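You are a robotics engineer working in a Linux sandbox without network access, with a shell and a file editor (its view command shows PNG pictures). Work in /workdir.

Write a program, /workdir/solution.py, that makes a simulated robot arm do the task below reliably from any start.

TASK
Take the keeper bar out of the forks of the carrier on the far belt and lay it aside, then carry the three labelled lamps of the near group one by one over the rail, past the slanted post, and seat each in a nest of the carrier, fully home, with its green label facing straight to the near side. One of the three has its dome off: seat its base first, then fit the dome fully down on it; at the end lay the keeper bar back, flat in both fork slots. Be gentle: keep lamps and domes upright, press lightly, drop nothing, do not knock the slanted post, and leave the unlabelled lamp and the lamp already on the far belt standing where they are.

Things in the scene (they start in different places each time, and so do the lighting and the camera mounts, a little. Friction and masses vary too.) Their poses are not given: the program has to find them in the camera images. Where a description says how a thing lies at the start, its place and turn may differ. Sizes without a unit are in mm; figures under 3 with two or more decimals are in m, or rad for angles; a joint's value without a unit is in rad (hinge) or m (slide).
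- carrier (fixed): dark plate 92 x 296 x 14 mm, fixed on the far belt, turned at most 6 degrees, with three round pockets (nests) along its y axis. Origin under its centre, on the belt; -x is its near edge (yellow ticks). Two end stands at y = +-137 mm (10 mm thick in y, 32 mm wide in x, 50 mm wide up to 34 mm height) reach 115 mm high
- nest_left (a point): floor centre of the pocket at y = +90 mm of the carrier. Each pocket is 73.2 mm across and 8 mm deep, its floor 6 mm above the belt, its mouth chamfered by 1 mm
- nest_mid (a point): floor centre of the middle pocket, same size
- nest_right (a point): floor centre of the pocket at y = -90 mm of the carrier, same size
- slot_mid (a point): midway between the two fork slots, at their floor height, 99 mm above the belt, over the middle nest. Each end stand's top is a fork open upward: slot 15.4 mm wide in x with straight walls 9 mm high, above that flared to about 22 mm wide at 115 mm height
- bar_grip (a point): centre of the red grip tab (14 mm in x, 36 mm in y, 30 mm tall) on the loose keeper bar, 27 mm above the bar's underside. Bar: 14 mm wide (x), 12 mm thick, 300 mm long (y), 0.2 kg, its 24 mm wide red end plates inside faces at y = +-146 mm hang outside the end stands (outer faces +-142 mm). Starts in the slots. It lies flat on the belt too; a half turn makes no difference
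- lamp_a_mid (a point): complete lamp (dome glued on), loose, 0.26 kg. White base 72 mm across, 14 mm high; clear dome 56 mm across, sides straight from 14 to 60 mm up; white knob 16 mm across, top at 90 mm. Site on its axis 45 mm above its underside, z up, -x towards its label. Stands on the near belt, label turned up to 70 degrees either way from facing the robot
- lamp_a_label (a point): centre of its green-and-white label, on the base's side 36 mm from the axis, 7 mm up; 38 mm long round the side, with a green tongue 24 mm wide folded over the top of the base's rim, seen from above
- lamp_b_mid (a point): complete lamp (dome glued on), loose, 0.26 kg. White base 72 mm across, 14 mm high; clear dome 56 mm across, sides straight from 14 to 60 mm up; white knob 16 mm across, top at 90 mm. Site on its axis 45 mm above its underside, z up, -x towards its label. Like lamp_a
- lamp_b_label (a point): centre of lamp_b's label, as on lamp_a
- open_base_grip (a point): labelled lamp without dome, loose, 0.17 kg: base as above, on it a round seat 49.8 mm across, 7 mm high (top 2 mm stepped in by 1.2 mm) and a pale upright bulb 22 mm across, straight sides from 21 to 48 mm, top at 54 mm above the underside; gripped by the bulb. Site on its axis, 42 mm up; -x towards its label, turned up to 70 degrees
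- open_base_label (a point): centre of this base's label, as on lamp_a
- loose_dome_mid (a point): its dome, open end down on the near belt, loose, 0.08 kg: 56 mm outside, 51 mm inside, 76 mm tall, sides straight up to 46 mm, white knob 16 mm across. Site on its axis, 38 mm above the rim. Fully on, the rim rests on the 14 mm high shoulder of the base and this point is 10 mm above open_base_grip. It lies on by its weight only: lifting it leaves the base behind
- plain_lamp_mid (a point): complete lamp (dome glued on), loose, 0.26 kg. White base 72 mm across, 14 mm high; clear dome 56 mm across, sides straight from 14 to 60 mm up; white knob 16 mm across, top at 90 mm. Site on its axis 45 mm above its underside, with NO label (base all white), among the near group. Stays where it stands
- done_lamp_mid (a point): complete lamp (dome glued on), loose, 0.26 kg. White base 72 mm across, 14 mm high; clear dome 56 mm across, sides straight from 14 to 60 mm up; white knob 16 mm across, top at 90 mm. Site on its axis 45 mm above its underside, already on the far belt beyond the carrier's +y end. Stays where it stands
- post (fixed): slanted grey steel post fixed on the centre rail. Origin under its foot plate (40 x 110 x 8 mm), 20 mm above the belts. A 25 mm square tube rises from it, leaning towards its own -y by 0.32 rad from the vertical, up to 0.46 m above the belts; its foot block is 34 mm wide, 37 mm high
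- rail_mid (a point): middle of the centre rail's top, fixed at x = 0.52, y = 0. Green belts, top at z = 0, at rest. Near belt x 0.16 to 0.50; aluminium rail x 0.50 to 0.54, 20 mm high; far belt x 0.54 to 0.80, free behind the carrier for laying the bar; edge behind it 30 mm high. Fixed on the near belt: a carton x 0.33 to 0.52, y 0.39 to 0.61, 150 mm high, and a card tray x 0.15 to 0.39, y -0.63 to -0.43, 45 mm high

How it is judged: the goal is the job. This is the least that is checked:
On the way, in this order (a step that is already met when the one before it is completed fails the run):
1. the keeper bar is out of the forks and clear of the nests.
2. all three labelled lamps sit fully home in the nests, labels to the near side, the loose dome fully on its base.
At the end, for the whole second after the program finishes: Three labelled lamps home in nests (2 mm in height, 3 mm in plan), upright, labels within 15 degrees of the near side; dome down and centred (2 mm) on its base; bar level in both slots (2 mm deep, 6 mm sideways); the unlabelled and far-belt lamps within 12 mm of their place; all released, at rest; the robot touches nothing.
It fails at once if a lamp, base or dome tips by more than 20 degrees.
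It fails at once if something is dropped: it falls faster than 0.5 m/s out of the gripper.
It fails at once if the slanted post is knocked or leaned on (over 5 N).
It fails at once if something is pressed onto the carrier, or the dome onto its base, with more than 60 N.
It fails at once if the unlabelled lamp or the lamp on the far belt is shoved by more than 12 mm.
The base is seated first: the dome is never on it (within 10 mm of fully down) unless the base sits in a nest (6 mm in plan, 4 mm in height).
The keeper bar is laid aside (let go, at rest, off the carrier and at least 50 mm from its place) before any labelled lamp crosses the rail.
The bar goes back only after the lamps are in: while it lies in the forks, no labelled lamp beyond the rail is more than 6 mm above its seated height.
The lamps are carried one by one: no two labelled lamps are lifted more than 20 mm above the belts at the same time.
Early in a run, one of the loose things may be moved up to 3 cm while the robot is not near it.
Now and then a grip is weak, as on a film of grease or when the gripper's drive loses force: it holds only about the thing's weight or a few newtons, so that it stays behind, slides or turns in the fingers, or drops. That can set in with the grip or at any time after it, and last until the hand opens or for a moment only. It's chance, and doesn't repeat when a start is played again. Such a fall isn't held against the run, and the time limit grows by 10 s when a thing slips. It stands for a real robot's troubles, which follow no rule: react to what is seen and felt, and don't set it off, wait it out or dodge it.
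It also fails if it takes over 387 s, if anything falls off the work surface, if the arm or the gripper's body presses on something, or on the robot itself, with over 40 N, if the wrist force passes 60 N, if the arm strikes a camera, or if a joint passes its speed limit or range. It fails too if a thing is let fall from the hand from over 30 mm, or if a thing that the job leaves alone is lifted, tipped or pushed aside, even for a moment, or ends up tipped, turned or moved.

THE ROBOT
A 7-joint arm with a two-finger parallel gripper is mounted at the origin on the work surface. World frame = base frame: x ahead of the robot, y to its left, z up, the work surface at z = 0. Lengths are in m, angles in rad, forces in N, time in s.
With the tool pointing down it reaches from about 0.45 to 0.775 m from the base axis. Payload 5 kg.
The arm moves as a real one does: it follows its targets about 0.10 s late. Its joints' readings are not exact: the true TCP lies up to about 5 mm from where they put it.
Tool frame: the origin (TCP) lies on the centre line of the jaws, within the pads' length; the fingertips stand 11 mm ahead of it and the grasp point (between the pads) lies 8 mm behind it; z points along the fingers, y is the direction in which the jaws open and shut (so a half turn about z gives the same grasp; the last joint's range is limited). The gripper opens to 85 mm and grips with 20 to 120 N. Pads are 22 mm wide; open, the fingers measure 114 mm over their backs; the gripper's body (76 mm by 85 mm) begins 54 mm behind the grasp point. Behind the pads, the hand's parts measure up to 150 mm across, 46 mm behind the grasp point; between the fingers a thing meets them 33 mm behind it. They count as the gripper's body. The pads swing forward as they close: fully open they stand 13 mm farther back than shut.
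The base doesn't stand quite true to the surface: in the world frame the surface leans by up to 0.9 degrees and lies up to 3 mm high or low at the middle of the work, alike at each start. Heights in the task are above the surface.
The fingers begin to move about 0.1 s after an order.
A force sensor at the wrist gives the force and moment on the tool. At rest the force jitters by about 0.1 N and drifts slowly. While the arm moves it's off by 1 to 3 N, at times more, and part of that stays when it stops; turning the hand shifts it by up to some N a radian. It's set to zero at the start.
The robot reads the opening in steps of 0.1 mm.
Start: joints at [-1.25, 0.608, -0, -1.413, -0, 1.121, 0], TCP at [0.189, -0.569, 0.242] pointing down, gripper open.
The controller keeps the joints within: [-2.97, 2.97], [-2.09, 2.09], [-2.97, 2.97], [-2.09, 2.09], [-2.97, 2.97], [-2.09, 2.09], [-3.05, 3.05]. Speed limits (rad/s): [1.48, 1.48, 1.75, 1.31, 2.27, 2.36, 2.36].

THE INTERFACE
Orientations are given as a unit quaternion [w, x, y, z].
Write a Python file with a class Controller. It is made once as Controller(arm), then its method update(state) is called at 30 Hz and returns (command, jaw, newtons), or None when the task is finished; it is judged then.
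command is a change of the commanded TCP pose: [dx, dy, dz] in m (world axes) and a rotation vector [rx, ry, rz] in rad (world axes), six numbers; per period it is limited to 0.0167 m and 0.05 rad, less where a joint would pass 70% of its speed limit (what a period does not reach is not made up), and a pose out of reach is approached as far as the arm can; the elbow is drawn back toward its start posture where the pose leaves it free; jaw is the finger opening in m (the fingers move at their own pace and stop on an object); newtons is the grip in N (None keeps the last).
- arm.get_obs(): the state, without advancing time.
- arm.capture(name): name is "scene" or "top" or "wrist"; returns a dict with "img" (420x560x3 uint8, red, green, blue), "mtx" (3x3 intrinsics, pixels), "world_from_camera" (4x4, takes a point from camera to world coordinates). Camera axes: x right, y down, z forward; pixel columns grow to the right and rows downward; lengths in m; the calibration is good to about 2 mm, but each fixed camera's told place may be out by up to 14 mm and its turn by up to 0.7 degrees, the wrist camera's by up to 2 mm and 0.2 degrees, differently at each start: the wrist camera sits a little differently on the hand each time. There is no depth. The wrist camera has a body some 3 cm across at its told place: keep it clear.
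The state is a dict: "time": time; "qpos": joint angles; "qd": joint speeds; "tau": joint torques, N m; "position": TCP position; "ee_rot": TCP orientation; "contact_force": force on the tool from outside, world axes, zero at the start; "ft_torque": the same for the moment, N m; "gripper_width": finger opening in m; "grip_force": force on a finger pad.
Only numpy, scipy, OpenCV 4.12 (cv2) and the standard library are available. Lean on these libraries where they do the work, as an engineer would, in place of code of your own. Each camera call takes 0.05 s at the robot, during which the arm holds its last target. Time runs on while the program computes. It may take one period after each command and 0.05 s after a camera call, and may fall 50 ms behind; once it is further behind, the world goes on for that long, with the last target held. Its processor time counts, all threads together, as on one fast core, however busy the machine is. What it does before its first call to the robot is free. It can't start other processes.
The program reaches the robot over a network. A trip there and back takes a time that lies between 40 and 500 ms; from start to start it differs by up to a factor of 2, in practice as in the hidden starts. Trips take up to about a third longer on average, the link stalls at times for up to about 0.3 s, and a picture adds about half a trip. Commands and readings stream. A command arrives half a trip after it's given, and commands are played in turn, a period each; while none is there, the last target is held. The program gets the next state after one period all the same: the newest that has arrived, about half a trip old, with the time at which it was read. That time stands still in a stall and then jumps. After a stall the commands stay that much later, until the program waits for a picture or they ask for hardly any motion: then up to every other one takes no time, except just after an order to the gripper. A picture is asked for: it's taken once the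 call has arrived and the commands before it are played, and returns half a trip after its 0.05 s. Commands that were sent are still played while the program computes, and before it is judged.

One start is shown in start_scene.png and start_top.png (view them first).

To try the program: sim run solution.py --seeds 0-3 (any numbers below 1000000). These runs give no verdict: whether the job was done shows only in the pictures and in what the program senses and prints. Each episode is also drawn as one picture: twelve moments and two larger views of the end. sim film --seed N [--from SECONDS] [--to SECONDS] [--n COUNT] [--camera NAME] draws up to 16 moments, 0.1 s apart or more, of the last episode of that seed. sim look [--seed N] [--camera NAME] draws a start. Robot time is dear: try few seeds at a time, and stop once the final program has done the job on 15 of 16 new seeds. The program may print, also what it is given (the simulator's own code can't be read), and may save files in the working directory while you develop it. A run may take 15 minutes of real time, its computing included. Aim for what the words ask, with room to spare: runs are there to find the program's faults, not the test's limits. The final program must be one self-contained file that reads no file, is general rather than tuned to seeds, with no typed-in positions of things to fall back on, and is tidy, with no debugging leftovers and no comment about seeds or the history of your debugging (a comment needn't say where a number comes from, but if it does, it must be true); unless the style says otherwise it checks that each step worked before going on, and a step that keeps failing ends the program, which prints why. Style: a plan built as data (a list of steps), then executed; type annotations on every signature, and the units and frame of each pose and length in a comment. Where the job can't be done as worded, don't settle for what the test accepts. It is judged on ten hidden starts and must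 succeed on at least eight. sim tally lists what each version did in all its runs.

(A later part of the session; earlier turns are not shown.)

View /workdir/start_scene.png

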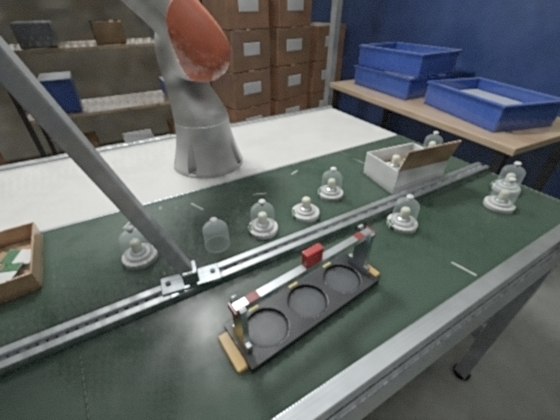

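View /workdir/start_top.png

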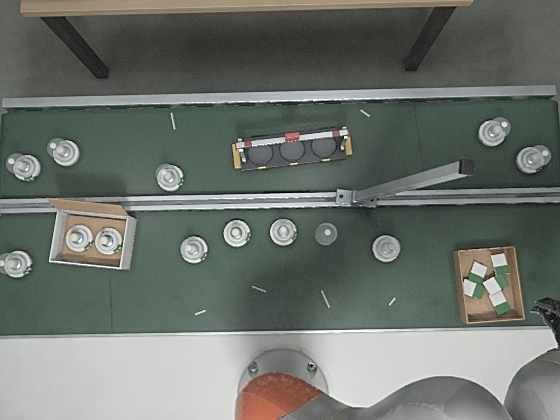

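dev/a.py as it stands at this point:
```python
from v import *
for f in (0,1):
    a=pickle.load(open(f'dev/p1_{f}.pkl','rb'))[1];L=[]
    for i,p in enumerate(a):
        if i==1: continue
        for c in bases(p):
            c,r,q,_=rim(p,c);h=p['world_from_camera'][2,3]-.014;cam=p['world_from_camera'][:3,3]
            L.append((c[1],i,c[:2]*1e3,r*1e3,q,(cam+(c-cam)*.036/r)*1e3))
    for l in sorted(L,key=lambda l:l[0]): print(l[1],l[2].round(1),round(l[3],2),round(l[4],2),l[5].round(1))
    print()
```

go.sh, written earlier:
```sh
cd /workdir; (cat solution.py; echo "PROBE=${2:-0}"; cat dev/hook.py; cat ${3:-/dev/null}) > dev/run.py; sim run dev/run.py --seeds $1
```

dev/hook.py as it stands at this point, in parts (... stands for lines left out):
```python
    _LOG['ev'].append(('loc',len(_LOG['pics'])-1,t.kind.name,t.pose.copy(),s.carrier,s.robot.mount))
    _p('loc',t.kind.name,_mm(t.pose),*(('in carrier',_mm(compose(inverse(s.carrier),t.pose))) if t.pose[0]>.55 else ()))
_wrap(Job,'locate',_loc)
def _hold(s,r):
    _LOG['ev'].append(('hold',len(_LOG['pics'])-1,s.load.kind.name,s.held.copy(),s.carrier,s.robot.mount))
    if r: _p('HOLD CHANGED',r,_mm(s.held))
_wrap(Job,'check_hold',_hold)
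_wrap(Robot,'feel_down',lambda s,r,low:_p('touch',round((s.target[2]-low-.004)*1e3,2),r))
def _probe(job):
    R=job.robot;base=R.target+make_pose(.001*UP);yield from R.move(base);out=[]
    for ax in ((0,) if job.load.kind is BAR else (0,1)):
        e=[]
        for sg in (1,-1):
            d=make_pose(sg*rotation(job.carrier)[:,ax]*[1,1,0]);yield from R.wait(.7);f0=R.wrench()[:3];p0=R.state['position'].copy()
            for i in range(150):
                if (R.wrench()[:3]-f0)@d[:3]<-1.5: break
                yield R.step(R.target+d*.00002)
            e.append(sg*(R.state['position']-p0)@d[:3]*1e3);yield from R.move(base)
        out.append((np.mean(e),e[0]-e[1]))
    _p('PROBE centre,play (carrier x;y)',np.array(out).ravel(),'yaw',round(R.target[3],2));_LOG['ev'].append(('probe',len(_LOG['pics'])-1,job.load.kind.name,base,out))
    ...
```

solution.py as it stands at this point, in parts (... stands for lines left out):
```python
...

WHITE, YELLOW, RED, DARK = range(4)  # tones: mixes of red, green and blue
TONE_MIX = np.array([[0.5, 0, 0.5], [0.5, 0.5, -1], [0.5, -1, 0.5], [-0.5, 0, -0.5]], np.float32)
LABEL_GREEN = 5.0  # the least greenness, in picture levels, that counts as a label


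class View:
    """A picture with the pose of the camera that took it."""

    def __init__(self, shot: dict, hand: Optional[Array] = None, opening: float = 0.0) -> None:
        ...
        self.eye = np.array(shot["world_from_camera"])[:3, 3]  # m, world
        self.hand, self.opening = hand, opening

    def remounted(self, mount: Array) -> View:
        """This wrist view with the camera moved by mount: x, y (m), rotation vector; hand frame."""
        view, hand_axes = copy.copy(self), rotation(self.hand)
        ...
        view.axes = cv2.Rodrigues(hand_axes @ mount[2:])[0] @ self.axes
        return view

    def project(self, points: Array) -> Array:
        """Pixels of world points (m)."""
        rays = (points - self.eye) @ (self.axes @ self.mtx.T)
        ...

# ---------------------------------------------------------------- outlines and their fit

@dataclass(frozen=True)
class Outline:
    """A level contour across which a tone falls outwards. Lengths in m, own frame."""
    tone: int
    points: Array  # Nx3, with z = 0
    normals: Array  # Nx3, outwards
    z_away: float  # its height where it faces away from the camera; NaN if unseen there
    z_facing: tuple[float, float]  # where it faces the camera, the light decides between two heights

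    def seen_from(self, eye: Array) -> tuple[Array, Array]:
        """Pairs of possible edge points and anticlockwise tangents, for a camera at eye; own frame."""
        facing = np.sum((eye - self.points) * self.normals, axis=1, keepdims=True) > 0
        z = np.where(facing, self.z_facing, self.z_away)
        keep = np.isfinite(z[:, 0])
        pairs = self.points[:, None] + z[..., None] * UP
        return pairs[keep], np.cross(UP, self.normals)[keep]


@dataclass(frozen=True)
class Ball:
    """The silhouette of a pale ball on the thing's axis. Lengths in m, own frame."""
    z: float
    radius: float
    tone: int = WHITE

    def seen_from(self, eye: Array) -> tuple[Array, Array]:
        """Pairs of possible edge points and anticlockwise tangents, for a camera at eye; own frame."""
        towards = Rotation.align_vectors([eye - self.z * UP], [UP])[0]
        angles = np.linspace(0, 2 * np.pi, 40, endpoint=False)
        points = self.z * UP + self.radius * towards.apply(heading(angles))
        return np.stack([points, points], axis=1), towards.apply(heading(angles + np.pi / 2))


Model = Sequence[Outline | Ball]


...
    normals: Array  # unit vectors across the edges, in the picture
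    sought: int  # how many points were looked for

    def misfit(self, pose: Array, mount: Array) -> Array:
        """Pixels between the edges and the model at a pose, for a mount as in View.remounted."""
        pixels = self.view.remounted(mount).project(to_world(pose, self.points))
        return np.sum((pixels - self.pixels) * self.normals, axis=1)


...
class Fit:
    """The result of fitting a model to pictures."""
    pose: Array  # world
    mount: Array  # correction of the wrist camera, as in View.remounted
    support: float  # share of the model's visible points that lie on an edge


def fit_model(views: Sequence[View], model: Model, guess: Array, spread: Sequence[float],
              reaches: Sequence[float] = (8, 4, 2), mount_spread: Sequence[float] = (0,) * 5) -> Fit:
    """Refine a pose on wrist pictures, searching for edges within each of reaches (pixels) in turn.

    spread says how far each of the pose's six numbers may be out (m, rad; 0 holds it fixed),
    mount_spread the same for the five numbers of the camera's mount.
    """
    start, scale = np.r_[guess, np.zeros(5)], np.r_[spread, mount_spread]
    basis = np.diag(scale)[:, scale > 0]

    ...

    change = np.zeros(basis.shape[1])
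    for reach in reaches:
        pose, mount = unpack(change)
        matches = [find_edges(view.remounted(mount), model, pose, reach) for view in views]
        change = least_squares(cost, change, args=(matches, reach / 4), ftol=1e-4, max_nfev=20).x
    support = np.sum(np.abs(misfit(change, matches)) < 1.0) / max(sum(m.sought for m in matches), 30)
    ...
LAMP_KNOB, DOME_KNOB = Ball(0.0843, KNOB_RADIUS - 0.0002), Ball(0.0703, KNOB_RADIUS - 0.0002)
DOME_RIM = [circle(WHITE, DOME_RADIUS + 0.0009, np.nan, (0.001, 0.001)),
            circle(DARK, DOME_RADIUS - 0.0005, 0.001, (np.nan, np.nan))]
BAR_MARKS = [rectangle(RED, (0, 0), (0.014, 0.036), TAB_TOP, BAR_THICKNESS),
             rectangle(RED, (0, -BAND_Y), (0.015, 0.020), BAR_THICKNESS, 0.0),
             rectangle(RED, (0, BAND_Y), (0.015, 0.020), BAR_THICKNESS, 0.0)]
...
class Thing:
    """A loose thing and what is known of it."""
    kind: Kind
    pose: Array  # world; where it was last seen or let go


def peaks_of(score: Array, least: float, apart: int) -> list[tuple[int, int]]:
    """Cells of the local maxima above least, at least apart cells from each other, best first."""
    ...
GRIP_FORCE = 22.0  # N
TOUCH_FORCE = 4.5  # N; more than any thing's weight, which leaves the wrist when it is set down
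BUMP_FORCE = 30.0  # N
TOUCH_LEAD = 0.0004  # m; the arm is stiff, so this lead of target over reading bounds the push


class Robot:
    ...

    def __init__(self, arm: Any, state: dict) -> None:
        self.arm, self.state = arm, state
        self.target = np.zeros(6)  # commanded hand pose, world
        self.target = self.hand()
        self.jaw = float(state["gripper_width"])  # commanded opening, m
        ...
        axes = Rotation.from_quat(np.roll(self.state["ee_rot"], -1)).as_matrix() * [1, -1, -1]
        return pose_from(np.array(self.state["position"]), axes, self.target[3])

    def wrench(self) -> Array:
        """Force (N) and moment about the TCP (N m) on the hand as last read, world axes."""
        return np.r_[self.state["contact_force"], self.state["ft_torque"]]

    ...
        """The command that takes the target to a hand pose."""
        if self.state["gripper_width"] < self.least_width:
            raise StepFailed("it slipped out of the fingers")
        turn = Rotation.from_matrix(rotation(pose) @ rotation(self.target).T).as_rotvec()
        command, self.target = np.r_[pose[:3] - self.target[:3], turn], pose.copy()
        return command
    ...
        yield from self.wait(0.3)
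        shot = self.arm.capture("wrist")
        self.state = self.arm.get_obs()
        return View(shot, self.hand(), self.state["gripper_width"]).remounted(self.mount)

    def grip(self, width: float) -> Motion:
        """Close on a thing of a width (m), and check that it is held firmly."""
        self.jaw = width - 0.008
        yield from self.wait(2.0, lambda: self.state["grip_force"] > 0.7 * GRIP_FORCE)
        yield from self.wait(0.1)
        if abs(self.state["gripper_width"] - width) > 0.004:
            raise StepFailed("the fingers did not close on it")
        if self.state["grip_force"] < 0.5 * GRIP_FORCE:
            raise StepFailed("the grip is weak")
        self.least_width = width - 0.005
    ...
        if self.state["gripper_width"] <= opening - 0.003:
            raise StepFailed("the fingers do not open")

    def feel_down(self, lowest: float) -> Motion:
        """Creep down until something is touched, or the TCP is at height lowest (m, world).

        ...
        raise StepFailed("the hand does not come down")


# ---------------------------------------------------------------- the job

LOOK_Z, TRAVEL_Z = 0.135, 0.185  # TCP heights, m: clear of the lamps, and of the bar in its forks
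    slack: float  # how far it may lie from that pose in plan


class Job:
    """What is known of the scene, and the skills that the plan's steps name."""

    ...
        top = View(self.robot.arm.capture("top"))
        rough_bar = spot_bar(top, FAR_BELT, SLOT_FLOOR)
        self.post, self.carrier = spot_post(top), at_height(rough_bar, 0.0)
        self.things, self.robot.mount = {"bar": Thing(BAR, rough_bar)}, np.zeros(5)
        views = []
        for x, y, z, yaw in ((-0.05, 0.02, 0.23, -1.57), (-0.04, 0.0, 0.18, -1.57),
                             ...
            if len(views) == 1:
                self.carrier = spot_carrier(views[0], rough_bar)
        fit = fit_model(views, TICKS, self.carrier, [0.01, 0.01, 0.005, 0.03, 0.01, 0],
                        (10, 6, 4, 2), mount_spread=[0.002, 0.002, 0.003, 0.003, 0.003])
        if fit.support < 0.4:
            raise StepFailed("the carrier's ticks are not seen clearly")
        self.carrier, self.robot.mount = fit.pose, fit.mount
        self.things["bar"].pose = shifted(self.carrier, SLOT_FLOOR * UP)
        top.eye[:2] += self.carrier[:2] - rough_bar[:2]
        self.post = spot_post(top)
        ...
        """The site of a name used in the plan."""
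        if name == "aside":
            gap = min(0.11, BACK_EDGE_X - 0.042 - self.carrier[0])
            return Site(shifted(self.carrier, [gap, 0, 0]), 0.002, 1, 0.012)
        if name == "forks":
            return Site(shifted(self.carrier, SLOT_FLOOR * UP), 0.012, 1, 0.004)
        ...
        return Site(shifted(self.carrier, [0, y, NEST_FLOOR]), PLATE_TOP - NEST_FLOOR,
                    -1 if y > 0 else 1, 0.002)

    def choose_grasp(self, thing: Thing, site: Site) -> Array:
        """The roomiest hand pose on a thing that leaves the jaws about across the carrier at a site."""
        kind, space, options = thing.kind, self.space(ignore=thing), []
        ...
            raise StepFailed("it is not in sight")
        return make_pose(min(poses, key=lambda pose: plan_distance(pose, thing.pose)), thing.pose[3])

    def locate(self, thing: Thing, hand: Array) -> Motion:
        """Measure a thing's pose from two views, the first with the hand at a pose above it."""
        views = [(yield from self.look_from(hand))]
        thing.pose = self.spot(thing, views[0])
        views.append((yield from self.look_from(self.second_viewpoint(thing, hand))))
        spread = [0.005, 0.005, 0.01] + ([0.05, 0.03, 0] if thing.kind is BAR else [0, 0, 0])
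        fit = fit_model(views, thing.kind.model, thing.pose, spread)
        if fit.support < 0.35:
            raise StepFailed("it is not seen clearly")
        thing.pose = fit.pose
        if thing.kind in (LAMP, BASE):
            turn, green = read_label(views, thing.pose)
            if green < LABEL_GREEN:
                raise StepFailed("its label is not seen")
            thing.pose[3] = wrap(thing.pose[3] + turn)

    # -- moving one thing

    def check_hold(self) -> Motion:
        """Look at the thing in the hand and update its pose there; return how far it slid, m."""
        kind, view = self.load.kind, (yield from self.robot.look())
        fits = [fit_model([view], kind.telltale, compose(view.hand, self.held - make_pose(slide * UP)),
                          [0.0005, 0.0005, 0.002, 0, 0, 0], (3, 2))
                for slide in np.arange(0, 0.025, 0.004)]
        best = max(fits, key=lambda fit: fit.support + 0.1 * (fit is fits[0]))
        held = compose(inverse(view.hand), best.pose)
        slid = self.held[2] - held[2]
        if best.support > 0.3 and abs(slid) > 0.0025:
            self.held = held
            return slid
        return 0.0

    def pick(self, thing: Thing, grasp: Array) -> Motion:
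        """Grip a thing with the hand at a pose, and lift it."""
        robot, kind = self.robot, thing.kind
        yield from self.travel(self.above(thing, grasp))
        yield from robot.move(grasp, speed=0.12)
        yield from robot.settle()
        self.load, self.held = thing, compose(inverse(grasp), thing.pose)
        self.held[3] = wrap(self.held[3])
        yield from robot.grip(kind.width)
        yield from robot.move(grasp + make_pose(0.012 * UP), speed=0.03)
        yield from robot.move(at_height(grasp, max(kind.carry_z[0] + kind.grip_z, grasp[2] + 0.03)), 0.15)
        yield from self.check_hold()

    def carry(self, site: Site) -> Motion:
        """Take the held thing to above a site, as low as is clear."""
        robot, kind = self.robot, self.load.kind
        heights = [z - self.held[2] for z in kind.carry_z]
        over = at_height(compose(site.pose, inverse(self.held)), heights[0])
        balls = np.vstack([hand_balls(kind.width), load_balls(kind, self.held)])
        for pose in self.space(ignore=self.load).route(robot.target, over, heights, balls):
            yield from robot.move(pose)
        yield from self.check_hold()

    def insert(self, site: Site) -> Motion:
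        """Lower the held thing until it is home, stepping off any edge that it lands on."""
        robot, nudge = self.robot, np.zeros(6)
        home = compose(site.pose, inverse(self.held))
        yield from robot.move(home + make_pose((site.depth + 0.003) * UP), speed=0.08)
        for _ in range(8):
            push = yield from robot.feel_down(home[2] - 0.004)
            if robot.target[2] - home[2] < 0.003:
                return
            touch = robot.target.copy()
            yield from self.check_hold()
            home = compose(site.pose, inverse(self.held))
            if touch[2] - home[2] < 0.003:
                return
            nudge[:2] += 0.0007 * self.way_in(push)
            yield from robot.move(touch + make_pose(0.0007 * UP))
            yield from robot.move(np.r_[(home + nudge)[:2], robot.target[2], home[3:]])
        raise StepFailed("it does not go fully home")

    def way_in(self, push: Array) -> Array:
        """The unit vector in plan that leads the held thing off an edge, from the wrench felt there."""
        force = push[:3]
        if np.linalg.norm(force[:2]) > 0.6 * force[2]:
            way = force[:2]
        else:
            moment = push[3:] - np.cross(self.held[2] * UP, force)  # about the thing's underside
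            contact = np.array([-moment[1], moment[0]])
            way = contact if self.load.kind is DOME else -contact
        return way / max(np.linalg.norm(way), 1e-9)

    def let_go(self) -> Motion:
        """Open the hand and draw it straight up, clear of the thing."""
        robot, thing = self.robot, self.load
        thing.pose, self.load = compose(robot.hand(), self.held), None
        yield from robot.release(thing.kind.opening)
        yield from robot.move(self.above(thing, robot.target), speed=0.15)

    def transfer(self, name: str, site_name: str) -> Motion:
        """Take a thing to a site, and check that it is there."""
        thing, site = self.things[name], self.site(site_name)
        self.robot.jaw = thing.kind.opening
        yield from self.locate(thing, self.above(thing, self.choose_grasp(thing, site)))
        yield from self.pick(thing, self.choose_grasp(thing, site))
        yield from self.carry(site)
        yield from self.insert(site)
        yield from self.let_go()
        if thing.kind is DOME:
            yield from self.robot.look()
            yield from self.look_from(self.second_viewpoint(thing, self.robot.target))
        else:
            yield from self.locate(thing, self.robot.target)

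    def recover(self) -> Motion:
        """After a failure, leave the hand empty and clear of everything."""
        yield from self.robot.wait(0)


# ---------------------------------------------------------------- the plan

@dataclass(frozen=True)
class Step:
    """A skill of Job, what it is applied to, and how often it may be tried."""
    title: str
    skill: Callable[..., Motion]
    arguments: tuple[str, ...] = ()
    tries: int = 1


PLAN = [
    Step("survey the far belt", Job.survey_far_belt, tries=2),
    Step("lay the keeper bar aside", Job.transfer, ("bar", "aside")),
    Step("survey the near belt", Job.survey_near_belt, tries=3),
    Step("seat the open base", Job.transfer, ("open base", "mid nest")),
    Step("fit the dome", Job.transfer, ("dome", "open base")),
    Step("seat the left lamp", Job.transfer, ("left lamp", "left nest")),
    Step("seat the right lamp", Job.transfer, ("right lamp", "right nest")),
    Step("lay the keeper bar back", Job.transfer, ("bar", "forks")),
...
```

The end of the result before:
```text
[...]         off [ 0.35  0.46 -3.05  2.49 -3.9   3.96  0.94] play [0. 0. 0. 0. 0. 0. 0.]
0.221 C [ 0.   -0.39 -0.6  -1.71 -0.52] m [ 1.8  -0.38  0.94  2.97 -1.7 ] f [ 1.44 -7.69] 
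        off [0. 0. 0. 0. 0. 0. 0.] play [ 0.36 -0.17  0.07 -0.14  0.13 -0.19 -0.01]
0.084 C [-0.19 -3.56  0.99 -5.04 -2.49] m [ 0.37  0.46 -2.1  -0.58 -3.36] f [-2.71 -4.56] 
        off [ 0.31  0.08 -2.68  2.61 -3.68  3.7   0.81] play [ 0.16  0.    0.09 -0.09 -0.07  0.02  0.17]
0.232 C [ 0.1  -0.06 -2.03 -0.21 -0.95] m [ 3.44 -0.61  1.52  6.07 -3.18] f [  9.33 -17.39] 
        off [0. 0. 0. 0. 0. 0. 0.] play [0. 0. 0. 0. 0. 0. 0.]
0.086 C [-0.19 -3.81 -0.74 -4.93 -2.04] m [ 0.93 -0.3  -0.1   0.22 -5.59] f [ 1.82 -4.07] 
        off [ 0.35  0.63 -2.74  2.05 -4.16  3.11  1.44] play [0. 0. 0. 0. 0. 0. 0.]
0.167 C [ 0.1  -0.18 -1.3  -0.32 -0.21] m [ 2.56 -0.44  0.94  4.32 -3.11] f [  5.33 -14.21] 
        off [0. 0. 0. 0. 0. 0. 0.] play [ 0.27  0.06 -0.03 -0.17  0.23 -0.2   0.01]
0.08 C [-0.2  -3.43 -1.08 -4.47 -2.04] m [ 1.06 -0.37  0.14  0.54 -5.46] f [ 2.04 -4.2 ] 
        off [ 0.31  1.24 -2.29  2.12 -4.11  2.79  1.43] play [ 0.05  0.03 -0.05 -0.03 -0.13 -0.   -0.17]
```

```bash
cd /workdir; sed -e '/^def res/,$d' dev/k.py > dev/k2.py; cat >> dev/k2.py <<'E'
def res(x,C,obs):
    z=x*sig;o=[]
    for i,v,c,u in obs:
        w=v.remounted(z[5:10]);b=np.arctan2(v.hand[1],v.hand[0]);L=cv2.Rodrigues(z[10]*heading(b)+z[11]*heading(b+np.pi/2))[0]
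        w.eye=v.hand[:3]+L@(w.eye-v.hand[:3]);w.axes=L@w.axes
        o+=list(u-w.project(to_world(C+np.r_[z[:5],0],c)))
    return np.r_[o,x*.12]
sig=np.r_[[.01]*5,.002,.002,.002,.002,.003,.01,.01]
for C,obs in runs:
  for n in (6,99):
    r=least_squares(res,np.zeros(12),args=(C,[o for o in obs if o[0]<n]));print(r.x*sig*1e3,r.fun[:-12].std());e=res(r.x,C,obs)[:-12].reshape(-1,2)
    print({i:e[[o[0]==i for o in obs]].mean(0).round(1).tolist() for i in sorted({o[0] for o in obs})})
E
python3 dev/k2.py 0,1
```

```text
[-0.77 -1.16 -0.59 -0.91 -3.44  0.75  0.57 -1.99 -0.04 -0.59 -5.77  3.66] 0.10494158929672402
{1: [-0.0, -0.0], 2: [-0.0, -0.1], 3: [-0.0, 0.1], 4: [-0.0, -0.0], 5: [0.1, -0.0], 6: [0.1, -0.0], 7: [0.1, 0.2], 8: [0.2, 0.4], 9: [0.6, 0.8], 10: [0.7, 0.9], 11: [0.5, 1.1], 13: [-0.5, -0.5], 14: [-0.2, -0.3], 15: [-0.0, 0.1], 17: [-0.7, 0.2], 18: [-0.3, -0.1], 20: [0.5, 0.4], 21: [0.4, 0.5], 22: [0.3, 0.4]}
[-0.73 -1.57 -1.1  -2.6  -4.05  0.92  0.71 -2.83 -0.01 -1.92 -6.91  3.59] 0.21084854135899692
{1: [0.1, 0.0], 2: [0.0, 0.1], 3: [-0.1, 0.1], 4: [-0.1, -0.2], 5: [-0.0, -0.3], 6: [-0.0, -0.4], 7: [0.2, -0.2], 8: [0.0, -0.1], 9: [0.2, 0.2], 10: [0.1, 0.2], 11: [0.2, 0.4], 13: [-0.2, -0.3], 14: [-0.2, -0.0], 15: [-0.2, 0.3], 17: [-0.6, 0.5], 18: [-0.1, -0.1], 20: [0.2, -0.0], 21: [-0.0, 0.0], 22: [-0.1, -0.1]}
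[-0.49 -1.34 -0.55 -2.23 -4.69  0.72  0.02 -0.9   0.07 -4.33 -6.37  2.55] 0.11339918094813105
{1: [-0.0, -0.0], 2: [-0.0, -0.1], 3: [-0.1, 0.1], 4: [0.0, -0.0], 5: [0.1, -0.0], 6: [0.2, 0.0], 7: [0.3, 0.0], 8: [0.3, 0.2], 9: [0.6, 0.4], 10: [0.7, 0.6], 11: [0.9, 0.6], 14: [-0.3, -0.3], 18: [-0.5, 0.2], 20: [0.4, 0.4], 21: [0.3, 0.2], 22: [0.3, 0.1], 24: [0.2, 0.0], 26: [0.2, -0.0], 27: [0.3, 0.1]}
[-0.36 -1.68 -1.18 -2.59 -3.28  0.76 -0.18 -0.18 -0.3  -4.35 -7.59  2.3 ] 0.19402129540010607
{1: [-0.0, -0.1], 2: [0.1, -0.0], 3: [-0.2, 0.2], 4: [-0.1, -0.1], 5: [-0.1, -0.1], 6: [-0.0, -0.2], 7: [0.1, -0.2], 8: [0.0, -0.1], 9: [0.1, 0.1], 10: [0.2, 0.3], 11: [0.3, 0.3], 14: [-0.2, -0.1], 18: [-0.3, 0.3], 20: [0.2, 0.2], 21: [-0.0, 0.0], 22: [-0.1, -0.1], 24: [-0.1, -0.2], 26: [-0.1, -0.2], 27: [-0.0, -0.0]}
```

```bash
cd /workdir; cat > dev/ed.py <<'E'
s=open('/workdir/solution.py').read()
def rep(a,b):
    global s
    assert s.count(a)==1,(s.count(a),a)
    s=s.replace(a,b)
def between(a,b,new):
    global s
    assert s.count(a)==1,(s.count(a),a)
    i=s.index(a);j=s.index(b,i);s=s[:i]+new+s[j:]
def save(): open('/workdir/solution.py','w').write(s)
E
cd dev; python3 - <<'E'
from ed import *
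between("    def remounted(","    def project(",'''    def corrected(self, calibration: Array) -> View:
        """This wrist view with its camera and hand where a calibration puts them."""
        view, hand_axes = copy.copy(self), rotation(self.hand)
        view.hand = self.hand + true_lean(self.hand, calibration)
        view.eye = to_world(view.hand, to_local(self.hand, self.eye) + np.r_[calibration[:2], 0.0])
        view.axes = rotation(view.hand) @ cv2.Rodrigues(calibration[2:5])[0] @ hand_axes.T @ self.axes
        return view

''')
rep("class View:\n",'''# A calibration is the wrist camera's shift in x and y (m) and its turn (rotation vector, rad) in the
# hand frame, then the hand's lean (rad) about the line from the base and across it, which the joints'
# readings miss. This is how large each number may be:
CALIBRATION_SPREAD = np.array([0.0015, 0.0015, 0.0015, 0.0015, 0.003, 0.008, 0.008])
UNCALIBRATED = np.zeros(7)


def true_lean(hand: Array, calibration: Array) -> Array:
    """What a calibration adds to a hand pose that was read from the joints."""
    bearing = np.arctan2(hand[1], hand[0])
    return np.r_[np.zeros(4), calibration[5:] @ heading(bearing + np.array([0, np.pi / 2]))[:, :2]]


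class View:
''')
rep("as a label\n\n\n# A cal","as a label\n\n# A cal")
between("    def misfit(self, pose","        return np.sum((pixels",'''    def misfit(self, pose: Array, calibration: Array) -> Array:
        """Pixels between the edges and the model at a pose, with a calibration applied to the view."""
        view = self.view.corrected(calibration) if calibration.any() else self.view
        pixels = view.project(to_world(pose, self.points))
''')
rep("    mount: Array  # correction of the wrist camera, as in View.remounted","    calibration: Array")
rep("reaches: Sequence[float] = (8, 4, 2), mount_spread: Sequence[float] = (0,) * 5) -> Fit:","reaches: Sequence[float] = (8, 4, 2), calibrate: bool = False) -> Fit:")
rep("fixed),\n    mount_spread the same for the five numbers of the camera's mount.","fixed).\n    With calibrate, a calibration of the views is fitted as well.")
rep("np.r_[guess, np.zeros(5)], np.r_[spread, mount_spread]","np.r_[guess, UNCALIBRATED], np.r_[spread, CALIBRATION_SPREAD * calibrate]")
rep("pose, mount = unpack","pose, calibration = unpack");rep("view.remounted(mount), model","view.corrected(calibration), model")
between("BAR_MARKS = [","TICKS =",'''BAR_MARKS = [rectangle(RED, (0, 0), (0.0135, 0.0355), TAB_TOP - 0.0005, BAR_THICKNESS),
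             rectangle(RED, (0, -BAND_Y), (0.015, 0.020), BAR_THICKNESS, BAR_THICKNESS),
             rectangle(RED, (0, BAND_Y), (0.015, 0.020), BAR_THICKNESS, BAR_THICKNESS)]
''')
rep("    pose: Array  # world; where it was last seen or let go\n","    pose: Array  # world; where it was last seen or let go\n    rest: Optional[Array] = None  # world; a pose on a belt where it can be put down to grip it anew\n")
rep("TOUCH_LEAD = 0.0004  # m; the arm is stiff, so this lead of target over reading bounds the push\n",'''SENSOR_Z = 0.16  # m, hand frame: the point that the wrist's moment is taken about
# The arm is stiff (some 50 N/mm) and its readings come late, so a push is bounded by keeping the
# target just ahead of the last reading: by this much (m) where a touch is expected, and elsewhere.
TOUCH_LEAD, FREE_LEAD = 0.00035, 0.00055
''')
between("        self.target = np.zeros(6)  # commanded","    def wrench(",'''        self.calibration = UNCALIBRATED
        self.sent = self.reading(0.0)  # commanded hand pose, world, as the joints would read it
        self.target = self.sent  # commanded hand pose, world
        self.jaw = float(state["gripper_width"])  # commanded opening, m
        self.least_width = 0.0  # m; a smaller opening means that the held thing is gone

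    def reading(self, near_yaw: float) -> Array:
        """The hand's pose by the joints' last readings, world, its yaw within pi of near_yaw (rad)."""
        axes = Rotation.from_quat(np.roll(self.state["ee_rot"], -1)).as_matrix() * [1, -1, -1]
        return pose_from(np.array(self.state["position"]), axes, near_yaw)

    def hand(self) -> Array:
        """The hand's last known pose, world."""
        reading = self.reading(self.target[3])
        return reading + true_lean(reading, self.calibration)

''')
rep("moment about the TCP (N m)","moment about the sensor (N m)")
between("        turn = Rotation.from_matrix(rotation(pose)","    def wait(",'''        last, self.sent, self.target = self.sent, pose - true_lean(pose, self.calibration), pose
        turn = Rotation.from_matrix(rotation(self.sent) @ rotation(last).T).as_rotvec()
        return np.r_[self.sent[:3] - last[:3], turn]

''')
rep('''        return View(shot, self.hand(), self.state["gripper_width"]).remounted(self.mount)''','''        view = View(shot, self.reading(self.target[3]), self.state["gripper_width"])
        return view.corrected(self.calibration)

    def grips_firmly(self) -> bool:
        """Whether the pads press with about the force that was ordered."""
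        return self.state["grip_force"] > 0.6 * GRIP_FORCE''')
rep('lambda: self.state["grip_force"] > 0.7 * GRIP_FORCE','self.grips_firmly')
rep('if self.state["grip_force"] < 0.5 * GRIP_FORCE:','if not self.grips_firmly():')
between("    def feel_down(","# ---------------------------------------------------------------- the job",'''    def feel_down(self, expected: float) -> Motion:
        """Creep down until something is touched, which is expected at a TCP height (m, world).

        Returns the change in wrench at the touch, or None if there is none by well below that height.
        """
        yield from self.settle()
        readings = []
        for _ in range(4):
            readings.append(self.wrench())
            yield self.step(self.target)
        rest = np.mean(readings, axis=0)
        for _ in range(round(45 * RATE)):
            push, z = self.wrench() - rest, self.state["position"][2]
            if np.linalg.norm(push[:3]) > TOUCH_FORCE:
                yield self.step(np.r_[self.target[:2], z, self.target[3:]])
                return push
            if z < expected - 0.004:
                return None
            lead = TOUCH_LEAD if z < expected + 0.002 else FREE_LEAD
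            z = np.clip(z - lead, self.target[2] - 0.003 / RATE, self.target[2])
            yield self.step(np.r_[self.target[:2], z, self.target[3:]])
        raise StepFailed("the hand does not come down")


''')
between("@dataclass(frozen=True)\nclass Site","class Job:",'''@dataclass(frozen=True)
class Site:
    """Where a thing is to go. Lengths in m."""
    pose: Array  # the thing's pose there, world
    depth: float = 0.0  # how far above that pose it can first touch
    slack: tuple[float, float, float] = (0.002, 0.002, 0.0025)  # allowed error, along that pose's axes
    side: int = 1  # +1 or -1: the side, along that pose's y, that the camera is best on
    datum: Optional[tuple[Model, Array]] = None  # something beside it to aim by, and its world pose

    def holds(self, thing: Thing) -> bool:
        """Whether a thing was last seen lying here as it should."""
        error = compose(inverse(self.pose), thing.pose)
        turn = 0.0 if thing.kind is DOME else abs(wrap(error[3]))
        return bool(np.all(np.abs(error[:3]) < self.slack) and turn < 0.17 and lean_of(error) < 0.03)


''')
rep('''self.things, self.robot.mount = {"bar": Thing(BAR, rough_bar)}, np.zeros(5)''','''self.things, self.robot.calibration = {"bar": Thing(BAR, rough_bar)}, UNCALIBRATED''')
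rep("mount_spread=[0.002, 0.002, 0.003, 0.003, 0.003]","calibrate=True")
rep("self.robot.mount = fit.pose, fit.mount","self.robot.calibration = fit.pose, fit.calibration")
rep('''self.things["bar"].pose = shifted(self.carrier, SLOT_FLOOR * UP)''','''self.things["bar"] = Thing(BAR, self.site("forks").pose, self.site("aside").pose)''')
between('''            return Site(shifted(self.carrier, [gap''',"    def choose_grasp",'''            return Site(shifted(self.carrier, [gap, 0, 0]), slack=(0.015, 0.03, 0.008))
        if name == "forks":
            return Site(shifted(self.carrier, SLOT_FLOOR * UP), 0.010, slack=(0.003, 0.005, 0.0035))
        if name == "open base":
            base = self.things[name].pose
            return Site(np.r_[to_world(base, BASE_HEIGHT * UP), self.carrier[3:]], SEAT_HEIGHT,
                        datum=(BASE_RIM, base))
        y = NEST_Y[name.removesuffix(" nest")]
        return Site(shifted(self.carrier, [0, y, NEST_FLOOR]), PLATE_TOP - NEST_FLOOR,
                    side=-1 if y > 0 else 1, datum=(TICKS, self.carrier))

''')
between("    def locate(","    def way_in(",'''    def locate(self, thing: Thing, hand: Array) -> Motion:
        """Measure a thing's pose from two views, starting from a hand pose above it."""
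        if thing.kind is DOME and plan_distance(thing.pose, self.things["open base"].pose) < 0.03:
            return (yield from self.locate_fitted_dome(thing, hand))
        views = [(yield from self.look_from(hand))]
        thing.pose = self.spot(thing, views[0])
        views.append((yield from self.look_from(self.second_viewpoint(thing, hand))))
        if thing.kind is BAR:
            fit = fit_model(views, BAR.model, thing.pose, [0.005, 0.005, 0.01, 0.05, 0.03, 0], (14, 8, 4, 2))
        else:
            upright, leaning = (fit_model(views, thing.kind.model, thing.pose, [0.005, 0.005, 0.01, 0, s, s])
                                for s in (0, 0.2))
            leans = lean_of(leaning.pose) > 0.06 and leaning.support > upright.support + 0.05
            fit = leaning if leans else upright
        if fit.support < 0.35:
            raise StepFailed("it is not seen clearly")
        thing.pose = fit.pose
        if thing.kind in (LAMP, BASE):
            turn, green = read_label(views, thing.pose)
            if green < LABEL_GREEN:
                raise StepFailed("its label is not seen")
            thing.pose[3] = wrap(thing.pose[3] + turn)

    def locate_fitted_dome(self, dome: Thing, hand: Array) -> Motion:
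        """Measure the dome on its base by its knob, which shows only from well to either side."""
        seat, views = self.site("open base").pose, []
        for x in (0.10, -0.08):
            views.append((yield from self.look_from(hand + make_pose(x * heading(self.carrier[3])))))
        guesses = [make_pose(knob - DOME_KNOB.z * UP, dome.pose[3]) for view in views
                   for knob in spot_discs(view, around(seat, 0.03), seat[2] + DOME_KNOB.z, KNOB_RADIUS, 0.5)]
        fit = max((fit_model(views, [DOME_KNOB], guess, [0.01, 0.01, 0.01, 0, 0, 0], (12, 6, 3))
                   for guess in [make_pose(seat, dome.pose[3]), *guesses]), key=lambda fit: fit.support)
        if fit.support < 0.4:
            raise StepFailed("its knob is not seen")
        dome.pose = fit.pose

    # -- moving one thing

    def check_hold(self, model: Model) -> Motion:
        """Measure the held thing's pose in the hand by a model of it, and return the view."""
        view, kind = (yield from self.robot.look()), self.load.kind
        in_hand, rigid = view.in_hand_frame(), model is kind.model and kind is not BAR
        spread = [0.0015, 0.001, 0.002, 0, 0, 0] if rigid else [0.0005, 0.001, 0.002, 0, 0, 0]
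        starts = [self.held - np.r_[pitch * self.held[2] * -1, 0, slide, 0, 0, -pitch]
                  for pitch in ((0, 0.1, -0.1, 0.2, -0.2) if rigid else (0,))
                  for slide in np.arange(0, 0.021, 0.004)]
        best = fit_model([in_hand], model, starts[0], spread, (4, 2))
        if best.support < 0.75:
            other = max((fit_model([in_hand], model, start, spread, (4, 2)) for start in starts[1:]),
                        key=lambda fit: fit.support - 0.5 * abs(fit.pose[5] - self.held[5]))
            best = other if other.support > best.support + 0.15 else best
        if best.support > 0.4 and (rigid or abs(best.pose[2] - self.held[2]) > 0.0025):
            self.held = best.pose
        return view

    def pick(self, thing: Thing, grasp: Array) -> Motion:
        """Grip a thing with the hand at a pose, lift it, and check that it hangs as it was gripped."""
        robot, kind = self.robot, thing.kind
        yield from self.travel(self.above(thing, grasp))
        yield from robot.move(grasp, speed=0.12)
        yield from robot.settle()
        yield from robot.grip(kind.width)
        gripped = compose(inverse(grasp), thing.pose)
        gripped[1], gripped[3], gripped[4] = 0.0, wrap(gripped[3]), 0.0  # the pads centre and right it
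        self.load, self.held = thing, gripped
        yield from robot.move(at_height(grasp, max(kind.carry_z[0] + kind.grip_z, grasp[2] + 0.03)), 0.1)
        yield from self.check_hold(kind.model)
        if gripped[2] - self.held[2] > 0.004 or not robot.grips_firmly():
            raise StepFailed("it is slipping in the fingers")

    def carry(self, site: Site) -> Motion:
        """Take the held thing to above a site, as low as is clear."""
        robot, kind = self.robot, self.load.kind
        heights = [z - self.held[2] for z in kind.carry_z]
        over = at_height(compose(site.pose, inverse(self.held)), heights[0])
        bearing = np.arctan2(over[1], over[0])
        over[3] = bearing + wrap(over[3] - bearing)
        if plan_distance(robot.target, over) > 0.005:
            balls = np.vstack([hand_balls(kind.width), load_balls(kind, self.held)])
            for pose in self.space(ignore=self.load).route(robot.target, over, heights, balls):
                yield from robot.move(pose)
        yield from self.check_hold(kind.telltale)

    def hand_for(self, pose: Array) -> Array:
        """The hand pose that puts the held thing at a pose."""
        hand = compose(pose, inverse(self.held))
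        hand[3] = self.robot.target[3] + wrap(hand[3] - self.robot.target[3])
        return hand

    def insert(self, site: Site) -> Motion:
        """Lower the held thing until it is home, stepping off any edge that it lands on."""
        robot, kind, aim = self.robot, self.load.kind, site.pose.copy()
        yield from robot.move(self.hand_for(aim) + make_pose((site.depth + 0.004) * UP), speed=0.1)
        view = yield from self.check_hold(kind.telltale)
        if site.datum is not None:
            fit = fit_model([view], *site.datum, [0.001, 0.001, 0, 0, 0, 0], (4, 2))
            if fit.support > 0.4:
                aim[:2] += fit.pose[:2] - site.datum[1][:2]
        z = min(robot.target[2], self.hand_for(aim)[2] + max(site.depth + 0.002, 0.003))
        for _ in range(7):
            home = self.hand_for(aim)
            yield from robot.move(np.r_[home[:2], z, home[3:]])
            push = yield from robot.feel_down(home[2])
            if robot.target[2] - home[2] > 0.0025:
                yield from self.check_hold(kind.telltale)
            if push is None or robot.target[2] - self.hand_for(aim)[2] < 0.003 or not site.depth:
                return
            aim[:2] += 0.0007 * self.way_in(push)
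            yield from robot.move(robot.target + make_pose(0.0007 * UP))
            z = robot.target[2]
        raise StepFailed("it does not go fully home")

''')
rep("pitch * self.held[2] * -1, 0, slide, 0, 0, -pitch]","pitch * self.held[2], 0, -slide, 0, 0, pitch]");rep("starts = [self.held - np.r_","starts = [self.held + np.r_")
rep("    def project(",'''    def in_hand_frame(self) -> View:
        """This wrist view with the hand frame in place of the world frame."""
        view = copy.copy(self)
        view.eye, view.axes = to_local(self.hand, self.eye), rotation(self.hand).T @ self.axes
        view.hand = np.zeros(6)
        return view

    def project(''')
rep("np.cross(self.held[2] * UP, force)  # about the thing's underside","np.cross((self.held[2] - SENSOR_Z) * UP, force)  # about its underside")
between("    def transfer(","# ---------------------------------------------------------------- the plan",'''    def transfer(self, name: str, site_name: str) -> Motion:
        """Take a thing to a site, unless it lies there already, and check that it is there."""
        thing, site = self.things[name], self.site(site_name)
        self.robot.jaw = thing.kind.opening
        yield from self.locate(thing, self.above(thing, self.choose_grasp(thing, site)))
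        if site.holds(thing):
            return
        if thing.rest is None:
            thing.rest = thing.pose
        yield from self.pick(thing, self.choose_grasp(thing, site))
        yield from self.carry(site)
        if lean_of(self.held) > 0.09:
            raise StepFailed("it hangs askew in the fingers")
        yield from self.insert(site)
        yield from self.let_go()
        yield from self.locate(thing, self.robot.target)
        if not site.holds(thing):
            raise StepFailed("it does not lie as it should")

    def recover(self) -> Motion:
        """After a failure, put down what is still held and leave the hand open and clear."""
        robot, thing = self.robot, self.load
        lost = robot.state["gripper_width"] < robot.least_width
        if thing is not None and not lost:
            yield from robot.move(robot.target + make_pose(max(
                thing.kind.carry_z[0] - self.held[2] - robot.target[2], 0.0) * UP), speed=0.1)
            yield from self.carry(Site(thing.rest))
            yield from self.insert(Site(thing.rest))
            return (yield from self.let_go())
        if thing is not None:
            fallen, self.load = compose(robot.hand(), self.held), None
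            in_forks = thing.kind is BAR and abs(to_local(self.carrier, fallen[:3])[0]) < 0.015
            thing.pose = make_pose([*fallen[:2], SLOT_FLOOR if in_forks else NEST_FLOOR], wrap(fallen[3]))
        yield from robot.release(min(robot.jaw + 0.026, 0.085))
        yield from robot.move(at_height(robot.target, max(robot.target[2], TRAVEL_Z)), speed=0.15)


''')
import re,ed
ed.s=re.sub(r'(Job.transfer, \(.*?\))\)',r'\1, tries=5)',ed.s)
save()
h=open('hook.py').read().replace('robot.mount','robot.calibration').replace("def _hold(s,r):","def _hold(s,r,m):").replace("if r: _p('HOLD CHANGED',r,_mm(s.held))","_p('hold',_mm(s.held))").replace("-low-.004","-low")
h=h.replace("def _probe(job):","""_wrap(Job,'survey_far_belt',lambda s,r:_p('carrier',_mm(s.carrier),s.robot.calibration*1e3,'post',s.post.ravel()*1e3,len(s.things)))
_wrap(Job,'insert',lambda s,r,site:_p('in; aim shift',_mm(compose(inverse(site.pose),compose(s.robot.target,s.held)))[:3]))
def _probe(job):""").replace("            e.append(sg","            _LOG['ev'].append(('wr',R.wrench()-w0,job.held[2]))\n            e.append(sg").replace("f0=R.wrench()[:3];","w0=R.wrench();f0=w0[:3];")
open('hook.py','w').write(h)
l=open('l.py').read().replace('remounted','corrected').replace('zeros(5)','zeros(7)');open('l.py','w').write(l)
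E
cd ..; bash dev/go.sh 3-4 1
```

```text
seed 3: ran (285.86 s, 1.63 s of it while the program computed)
  peaks (forces smoothed over 0.04 s; joint_speed as a share of its limit): {'wrist_N': 14.21, 'joint_speed': 0.51}
  printed:
     13.6 s  survey the far belt: done
           [16.1 #7] loc keeper bar [626.97 -36.34  99.03   1.44  -0.35   0.  ] in carrier [ 1.62 -1.14 98.48 -0.03  0.09 -0.  ]
           [21.0 #8] hold [  0.   0. -28. -90.   0.   0.]
           [23.2 #9] hold [  0.   0. -28. -90.   0.   0.]
           [26.1 #10] hold [  0.   0. -28. -90.   0.   0.]
           [31.8 #10] touch -1.67 [-0.63  0.04  5.32  0.11  0.23 -0.01]
           [31.8 #10] in; aim shift [ 0.    0.01 -1.67]
           [35.5 #12] loc keeper bar [735.46 -33.13  -1.2    1.52  -0.26   0.  ] in carrier [110.17   0.05  -1.73   0.05   0.18  -0.  ]
     35.9 s  lay the keeper bar aside: done
     48.4 s  survey the near belt: done
           [52.3 #19] loc open base [453.4   10.64   0.63  44.     0.     0.  ]
           [57.2 #20] hold [ -0.44  -0.54 -39.89 -90.     0.     0.  ]
           [59.6 #21] hold [  0.02  -0.15 -39.84 -90.     0.     0.  ]
           [61.1 #22] hold [  0.05  -0.1  -39.48 -90.     0.     0.  ]
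           [67.1 #22] touch 5.82 [ 0.23  0.07  4.64 -0.    0.1   0.  ]
           [67.3 #23] hold [ -0.04  -0.11 -38.73 -90.     0.     0.  ]
           [75.3 #23] touch -0.09 [-0.83 -0.47  4.7  -0.04  0.2   0.01]
           [75.3 #23] in; aim shift [ 0.95 -1.11 -0.1 ]
           [86.6 #23] PROBE centre,play (carrier x;y) [ 0.24  1.39 -0.27  1.91] yaw 1.6
           [90.3 #25] loc open base [625.99 -36.64   6.2    1.48   0.     0.  ] in carrier [ 0.65 -0.71  5.65  0.01  0.44 -0.01]
     90.8 s  seat the open base: done
           [94.6 #27] loc dome [416.52 -96.18   1.75   0.     0.     0.  ]
           [99.9 #28] hold [ -0.9    0.03 -39.74 -90.     0.     0.  ]
           [103.8 #29] hold [ -0.9    0.03 -39.74 -90.     0.     0.  ]
           [105.5 #30] hold [ -0.9    0.03 -39.74 -90.     0.     0.  ]
           [121.3 #30] touch -4.33 None
           [121.3 #30] in; aim shift [-0.13  0.05 -4.33]
           [140.8 #30] PROBE centre,play (carrier x;y) [ 0.34  2.83 -0.03  5.29] yaw 1.6
           [146.8 #32] loc dome [626.65 -36.16  20.83   1.47   0.     0.  ] in carrier [ 1.32 -0.35 20.28  0.    0.44 -0.01]
    147.3 s  fit the dome: done
           [154.7 #34] loc lamp [318.38 337.94  -1.28 -22.     0.     0.  ]
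    159.0 s  seat the left lamp: failed, it slipped out of the fingers
           [162.7 #36] loc lamp [318.74 337.8   -0.86 -21.99   0.     0.  ]
           [167.8 #37] hold [  0.28  -0.53 -52.88  90.     0.     0.  ]
           [171.4 #38] hold [  0.38  -0.43 -52.97  90.     0.     0.  ]
           [173.1 #39] hold [  0.44  -0.36 -52.77  90.     0.     0.  ]
           [183.0 #39] touch -1.12 [-0.23 -1.75  4.3  -0.38 -0.02  0.01]
           [183.0 #39] in; aim shift [ 0.74  0.41 -1.12]
           [195.9 #39] PROBE centre,play (carrier x;y) [ 0.46  1.38 -0.38  2.76] yaw -1.55
           [199.3 #41] loc lamp [623.66  55.1    4.16   3.48   0.     0.  ] in carrier [ 0.68 91.08  4.31  2.    0.44 -0.01]
    199.9 s  seat the left lamp: done
           [206.8 #43] loc lamp [ 368.73 -252.1     2.82  -18.      0.      0.  ]
           [211.7 #44] hold [ -0.25   0.17 -52.23 -90.     0.     0.  ]
           [214.8 #45] hold [ -0.24   0.07 -52.39 -90.     0.     0.  ]
           [216.5 #46] hold [ -0.22   0.13 -52.34 -90.     0.     0.  ]
           [229.6 #46] touch -0.93 [ 0.76 -2.07  4.27 -0.37 -0.15  0.02]
           [229.6 #46] in; aim shift [ 0.17 -0.91 -0.93]
           [242.5 #46] PROBE centre,play (carrier x;y) [ 0.6   1.5  -0.28  2.75] yaw 1.6
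           [246.0 #48] loc lamp [ 627.79 -126.94    6.33    1.48    0.      0.  ] in carrier [  0.13 -91.02   5.09   0.01   0.44  -0.01]
    246.5 s  seat the right lamp: done
           [249.5 #50] loc keeper bar [735.45 -33.16  -0.89   1.54  -0.05   0.  ] in carrier [110.16   0.01  -1.42   0.07   0.39  -0.01]
           [255.8 #51] hold [  0.   0. -28. -90.   0.   0.]
           [258.0 #52] hold [  0.   0. -28. -90.   0.   0.]
           [259.3 #53] hold [  0.   0. -28. -90.   0.   0.]
           [263.2 #53] touch 9.22 [ 3.22 -0.64  3.28 -0.05 -0.81 -0.05]
           [263.5 #54] hold [  0.   0. -28. -90.   0.   0.]
           [266.2 #54] touch 8.61 [-0.78 -0.54  4.95  0.21  0.18  0.02]
           [266.5 #55] hold [  0.   0. -28. -90.   0.   0.]
           [277.3 #55] touch -0.17 [ 0.24 -0.58  5.45  0.18 -0.02  0.02]
           [277.3 #55] in; aim shift [ 0.75 -0.85 -0.18]
           [280.4 #55] PROBE centre,play (carrier x;y) [-0.01  0.14] yaw 1.6
           [283.6 #57] loc keeper bar [626.66 -36.37  97.35   1.31  -0.94   0.  ] in carrier [ 1.31 -1.15 96.8  -0.16 -0.5   0.01]
    284.1 s  lay the keeper bar back: done
    log r2
seed 4: ran (327.87 s, 3.54 s of it while the program computed)
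  peaks (forces smoothed over 0.04 s; joint_speed as a share of its limit): {'wrist_N': 14.77, 'joint_speed': 0.51}
  printed:
     15.6 s  survey the far belt: done
           [18.2 #7] loc keeper bar [670.19  14.61  94.41  -4.37  -0.98   0.  ] in carrier [ 1.88 -1.59 96.75 -0.   -0.39 -0.03]
           [23.8 #8] hold [  0.   0. -28. -90.   0.   0.]
           [26.1 #9] hold [  0.   0. -28. -90.   0.   0.]
           [29.5 #10] hold [  0.   0. -28. -90.   0.   0.]
           [39.6 #10] touch -3.25 [-0.46  0.44  4.84 -0.24  0.21 -0.01]
           [39.6 #10] in; aim shift [-0.    0.03 -3.25]
           [43.6 #12] loc keeper bar [758.27   8.59  -4.57  -4.36  -0.58   0.  ] in carrier [90.09  0.12 -2.28  0.02 -0.   -0.  ]
     44.5 s  lay the keeper bar aside: done
     58.4 s  survey the near belt: done
           [62.1 #19] loc open base [421.16 180.13  -2.71  64.     0.     0.  ]
           [67.6 #20] hold [  0.38   0.08 -38.39 -90.     0.     0.  ]
           [70.7 #21] hold [  0.76   0.32 -36.12 -90.     0.     0.  ]
           [72.6 #22] hold [  0.65   0.31 -36.67 -90.     0.     0.  ]
           [85.2 #22] touch 1.7 [-0.64  0.39  5.46  0.02  0.19  0.01]
           [85.2 #22] in; aim shift [ 0.15 -0.97  1.69]
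           [96.5 #22] PROBE centre,play (carrier x;y) [0.4  1.21 0.5  1.59] yaw 1.49
           [100.6 #24] loc open base [668.76  14.17   3.03  -4.36   0.     0.  ] in carrier [ 0.42 -1.21  5.37  0.01  0.58  0.04]
    101.3 s  seat the open base: done
           [105.8 #26] loc dome [ 398.13 -141.56   -0.19    0.      0.      0.  ]
           [111.8 #27] hold [ -0.83  -0.02 -39.52 -90.     0.     0.  ]
           [116.7 #28] hold [ -0.83  -0.02 -39.52 -90.     0.     0.  ]
           [118.7 #29] hold [ -0.83  -0.02 -39.52 -90.     0.     0.  ]
           [134.1 #29] touch -1.22 [-0.01 -1.22  4.7  -0.21  0.11  0.01]
           [134.1 #29] in; aim shift [-0.11  0.21 -1.21]
           [150.7 #29] PROBE centre,play (carrier x;y) [ 0.5   2.95 -0.74  3.52] yaw 1.49
           [158.1 #31] loc dome [669.05  15.45  22.28  -4.37   0.     0.  ] in carrier [ 0.63 -0.11 24.64  0.    0.58  0.04]
    158.9 s  fit the dome: failed, it does not lie as it should
           [166.6 #33] loc dome [669.1   15.4   22.57  -4.37   0.     0.  ] in carrier [ 0.68 -0.15 24.92  0.    0.58  0.04]
           [172.3 #34] hold [ -1.68   0.05 -45.5  -90.     0.     0.  ]
    173.1 s  fit the dome: failed, it is slipping in the fingers
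           [177.4 #35] hold [ -1.68   0.05 -45.5  -90.     0.     0.  ]
           [179.8 #36] hold [ -1.68   0.05 -45.5  -90.     0.     0.  ]
           [189.2 #36] touch -1.56 [-0.35  0.65  4.93  0.09  0.14 -0.01]
           [189.2 #36] in; aim shift [ 0.    0.   -1.56]
           [193.2 #38] loc dome [ 398.47 -140.34   -0.12   -0.      0.      0.  ]
           [199.3 #39] hold [ -0.92  -0.01 -39.68 -90.     0.     0.  ]
           [204.3 #40] hold [ -0.92  -0.01 -39.68 -90.     0.     0.  ]
           [206.2 #41] hold [ -0.92  -0.01 -39.68 -90.     0.     0.  ]
           [221.1 #41] touch -0.96 [ 0.3  -2.34  4.66 -0.56 -0.04  0.01]
           [221.1 #41] in; aim shift [-0.3   0.99 -0.95]
           [236.3 #41] PROBE centre,play (carrier x;y) [ 0.62  1.91 -0.94  3.23] yaw 1.49
           [243.7 #43] loc dome [669.37  14.76  22.31  -4.37   0.     0.  ] in carrier [ 1.   -0.77 24.66 -0.    0.58  0.04]
    244.4 s  fit the dome: failed, it does not lie as it should
           [252.2 #45] loc dome [669.42  14.7   22.53  -4.37   0.     0.  ] in carrier [ 1.05 -0.82 24.87 -0.    0.58  0.04]
           [257.8 #46] hold [ -1.26  -0.13 -43.84 -90.     0.     0.  ]
    258.6 s  fit the dome: failed, it is slipping in the fingers
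           [262.8 #47] hold [ -1.26  -0.13 -43.84 -90.     0.     0.  ]
           [265.2 #48] hold [ -1.26  -0.13 -43.84 -90.     0.     0.  ]
           [271.6 #48] touch 0.07 [-0.14  0.67  4.64  0.14  0.15 -0.01]
           [271.6 #48] in; aim shift [0.   0.   0.07]
           [275.6 #50] loc dome [ 398.3  -140.71   -0.01   -0.      0.      0.  ]
           [281.7 #51] hold [ -0.94   0.01 -39.82 -90.     0.     0.  ]
           [286.7 #52] hold [ -0.94   0.01 -39.82 -90.     0.     0.  ]
           [288.7 #53] hold [ -0.94   0.01 -39.82 -90.     0.     0.  ]
           [303.4 #53] touch -0.93 [ 0.16 -2.59  4.07 -0.53  0.03  0.01]
           [303.4 #53] in; aim shift [-0.01  1.16 -0.92]
           [317.7 #53] PROBE centre,play (carrier x;y) [ 0.35  2.   -0.59  2.62] yaw 1.49
           [325.2 #55] loc dome [669.32  15.01  22.19  -4.37   0.     0.  ] in carrier [ 0.93 -0.52 24.53  0.    0.58  0.04]
    326.0 s  fit the dome: failed, it does not lie as it should
    Stopping: could not fit the dome in 5 tries, for the reasons above.
    log r3
seed 3 drawn, picture: /workdir/pics/film_8_3.png
seed 4 drawn, picture: /workdir/pics/film_8_4.png
2 run
```

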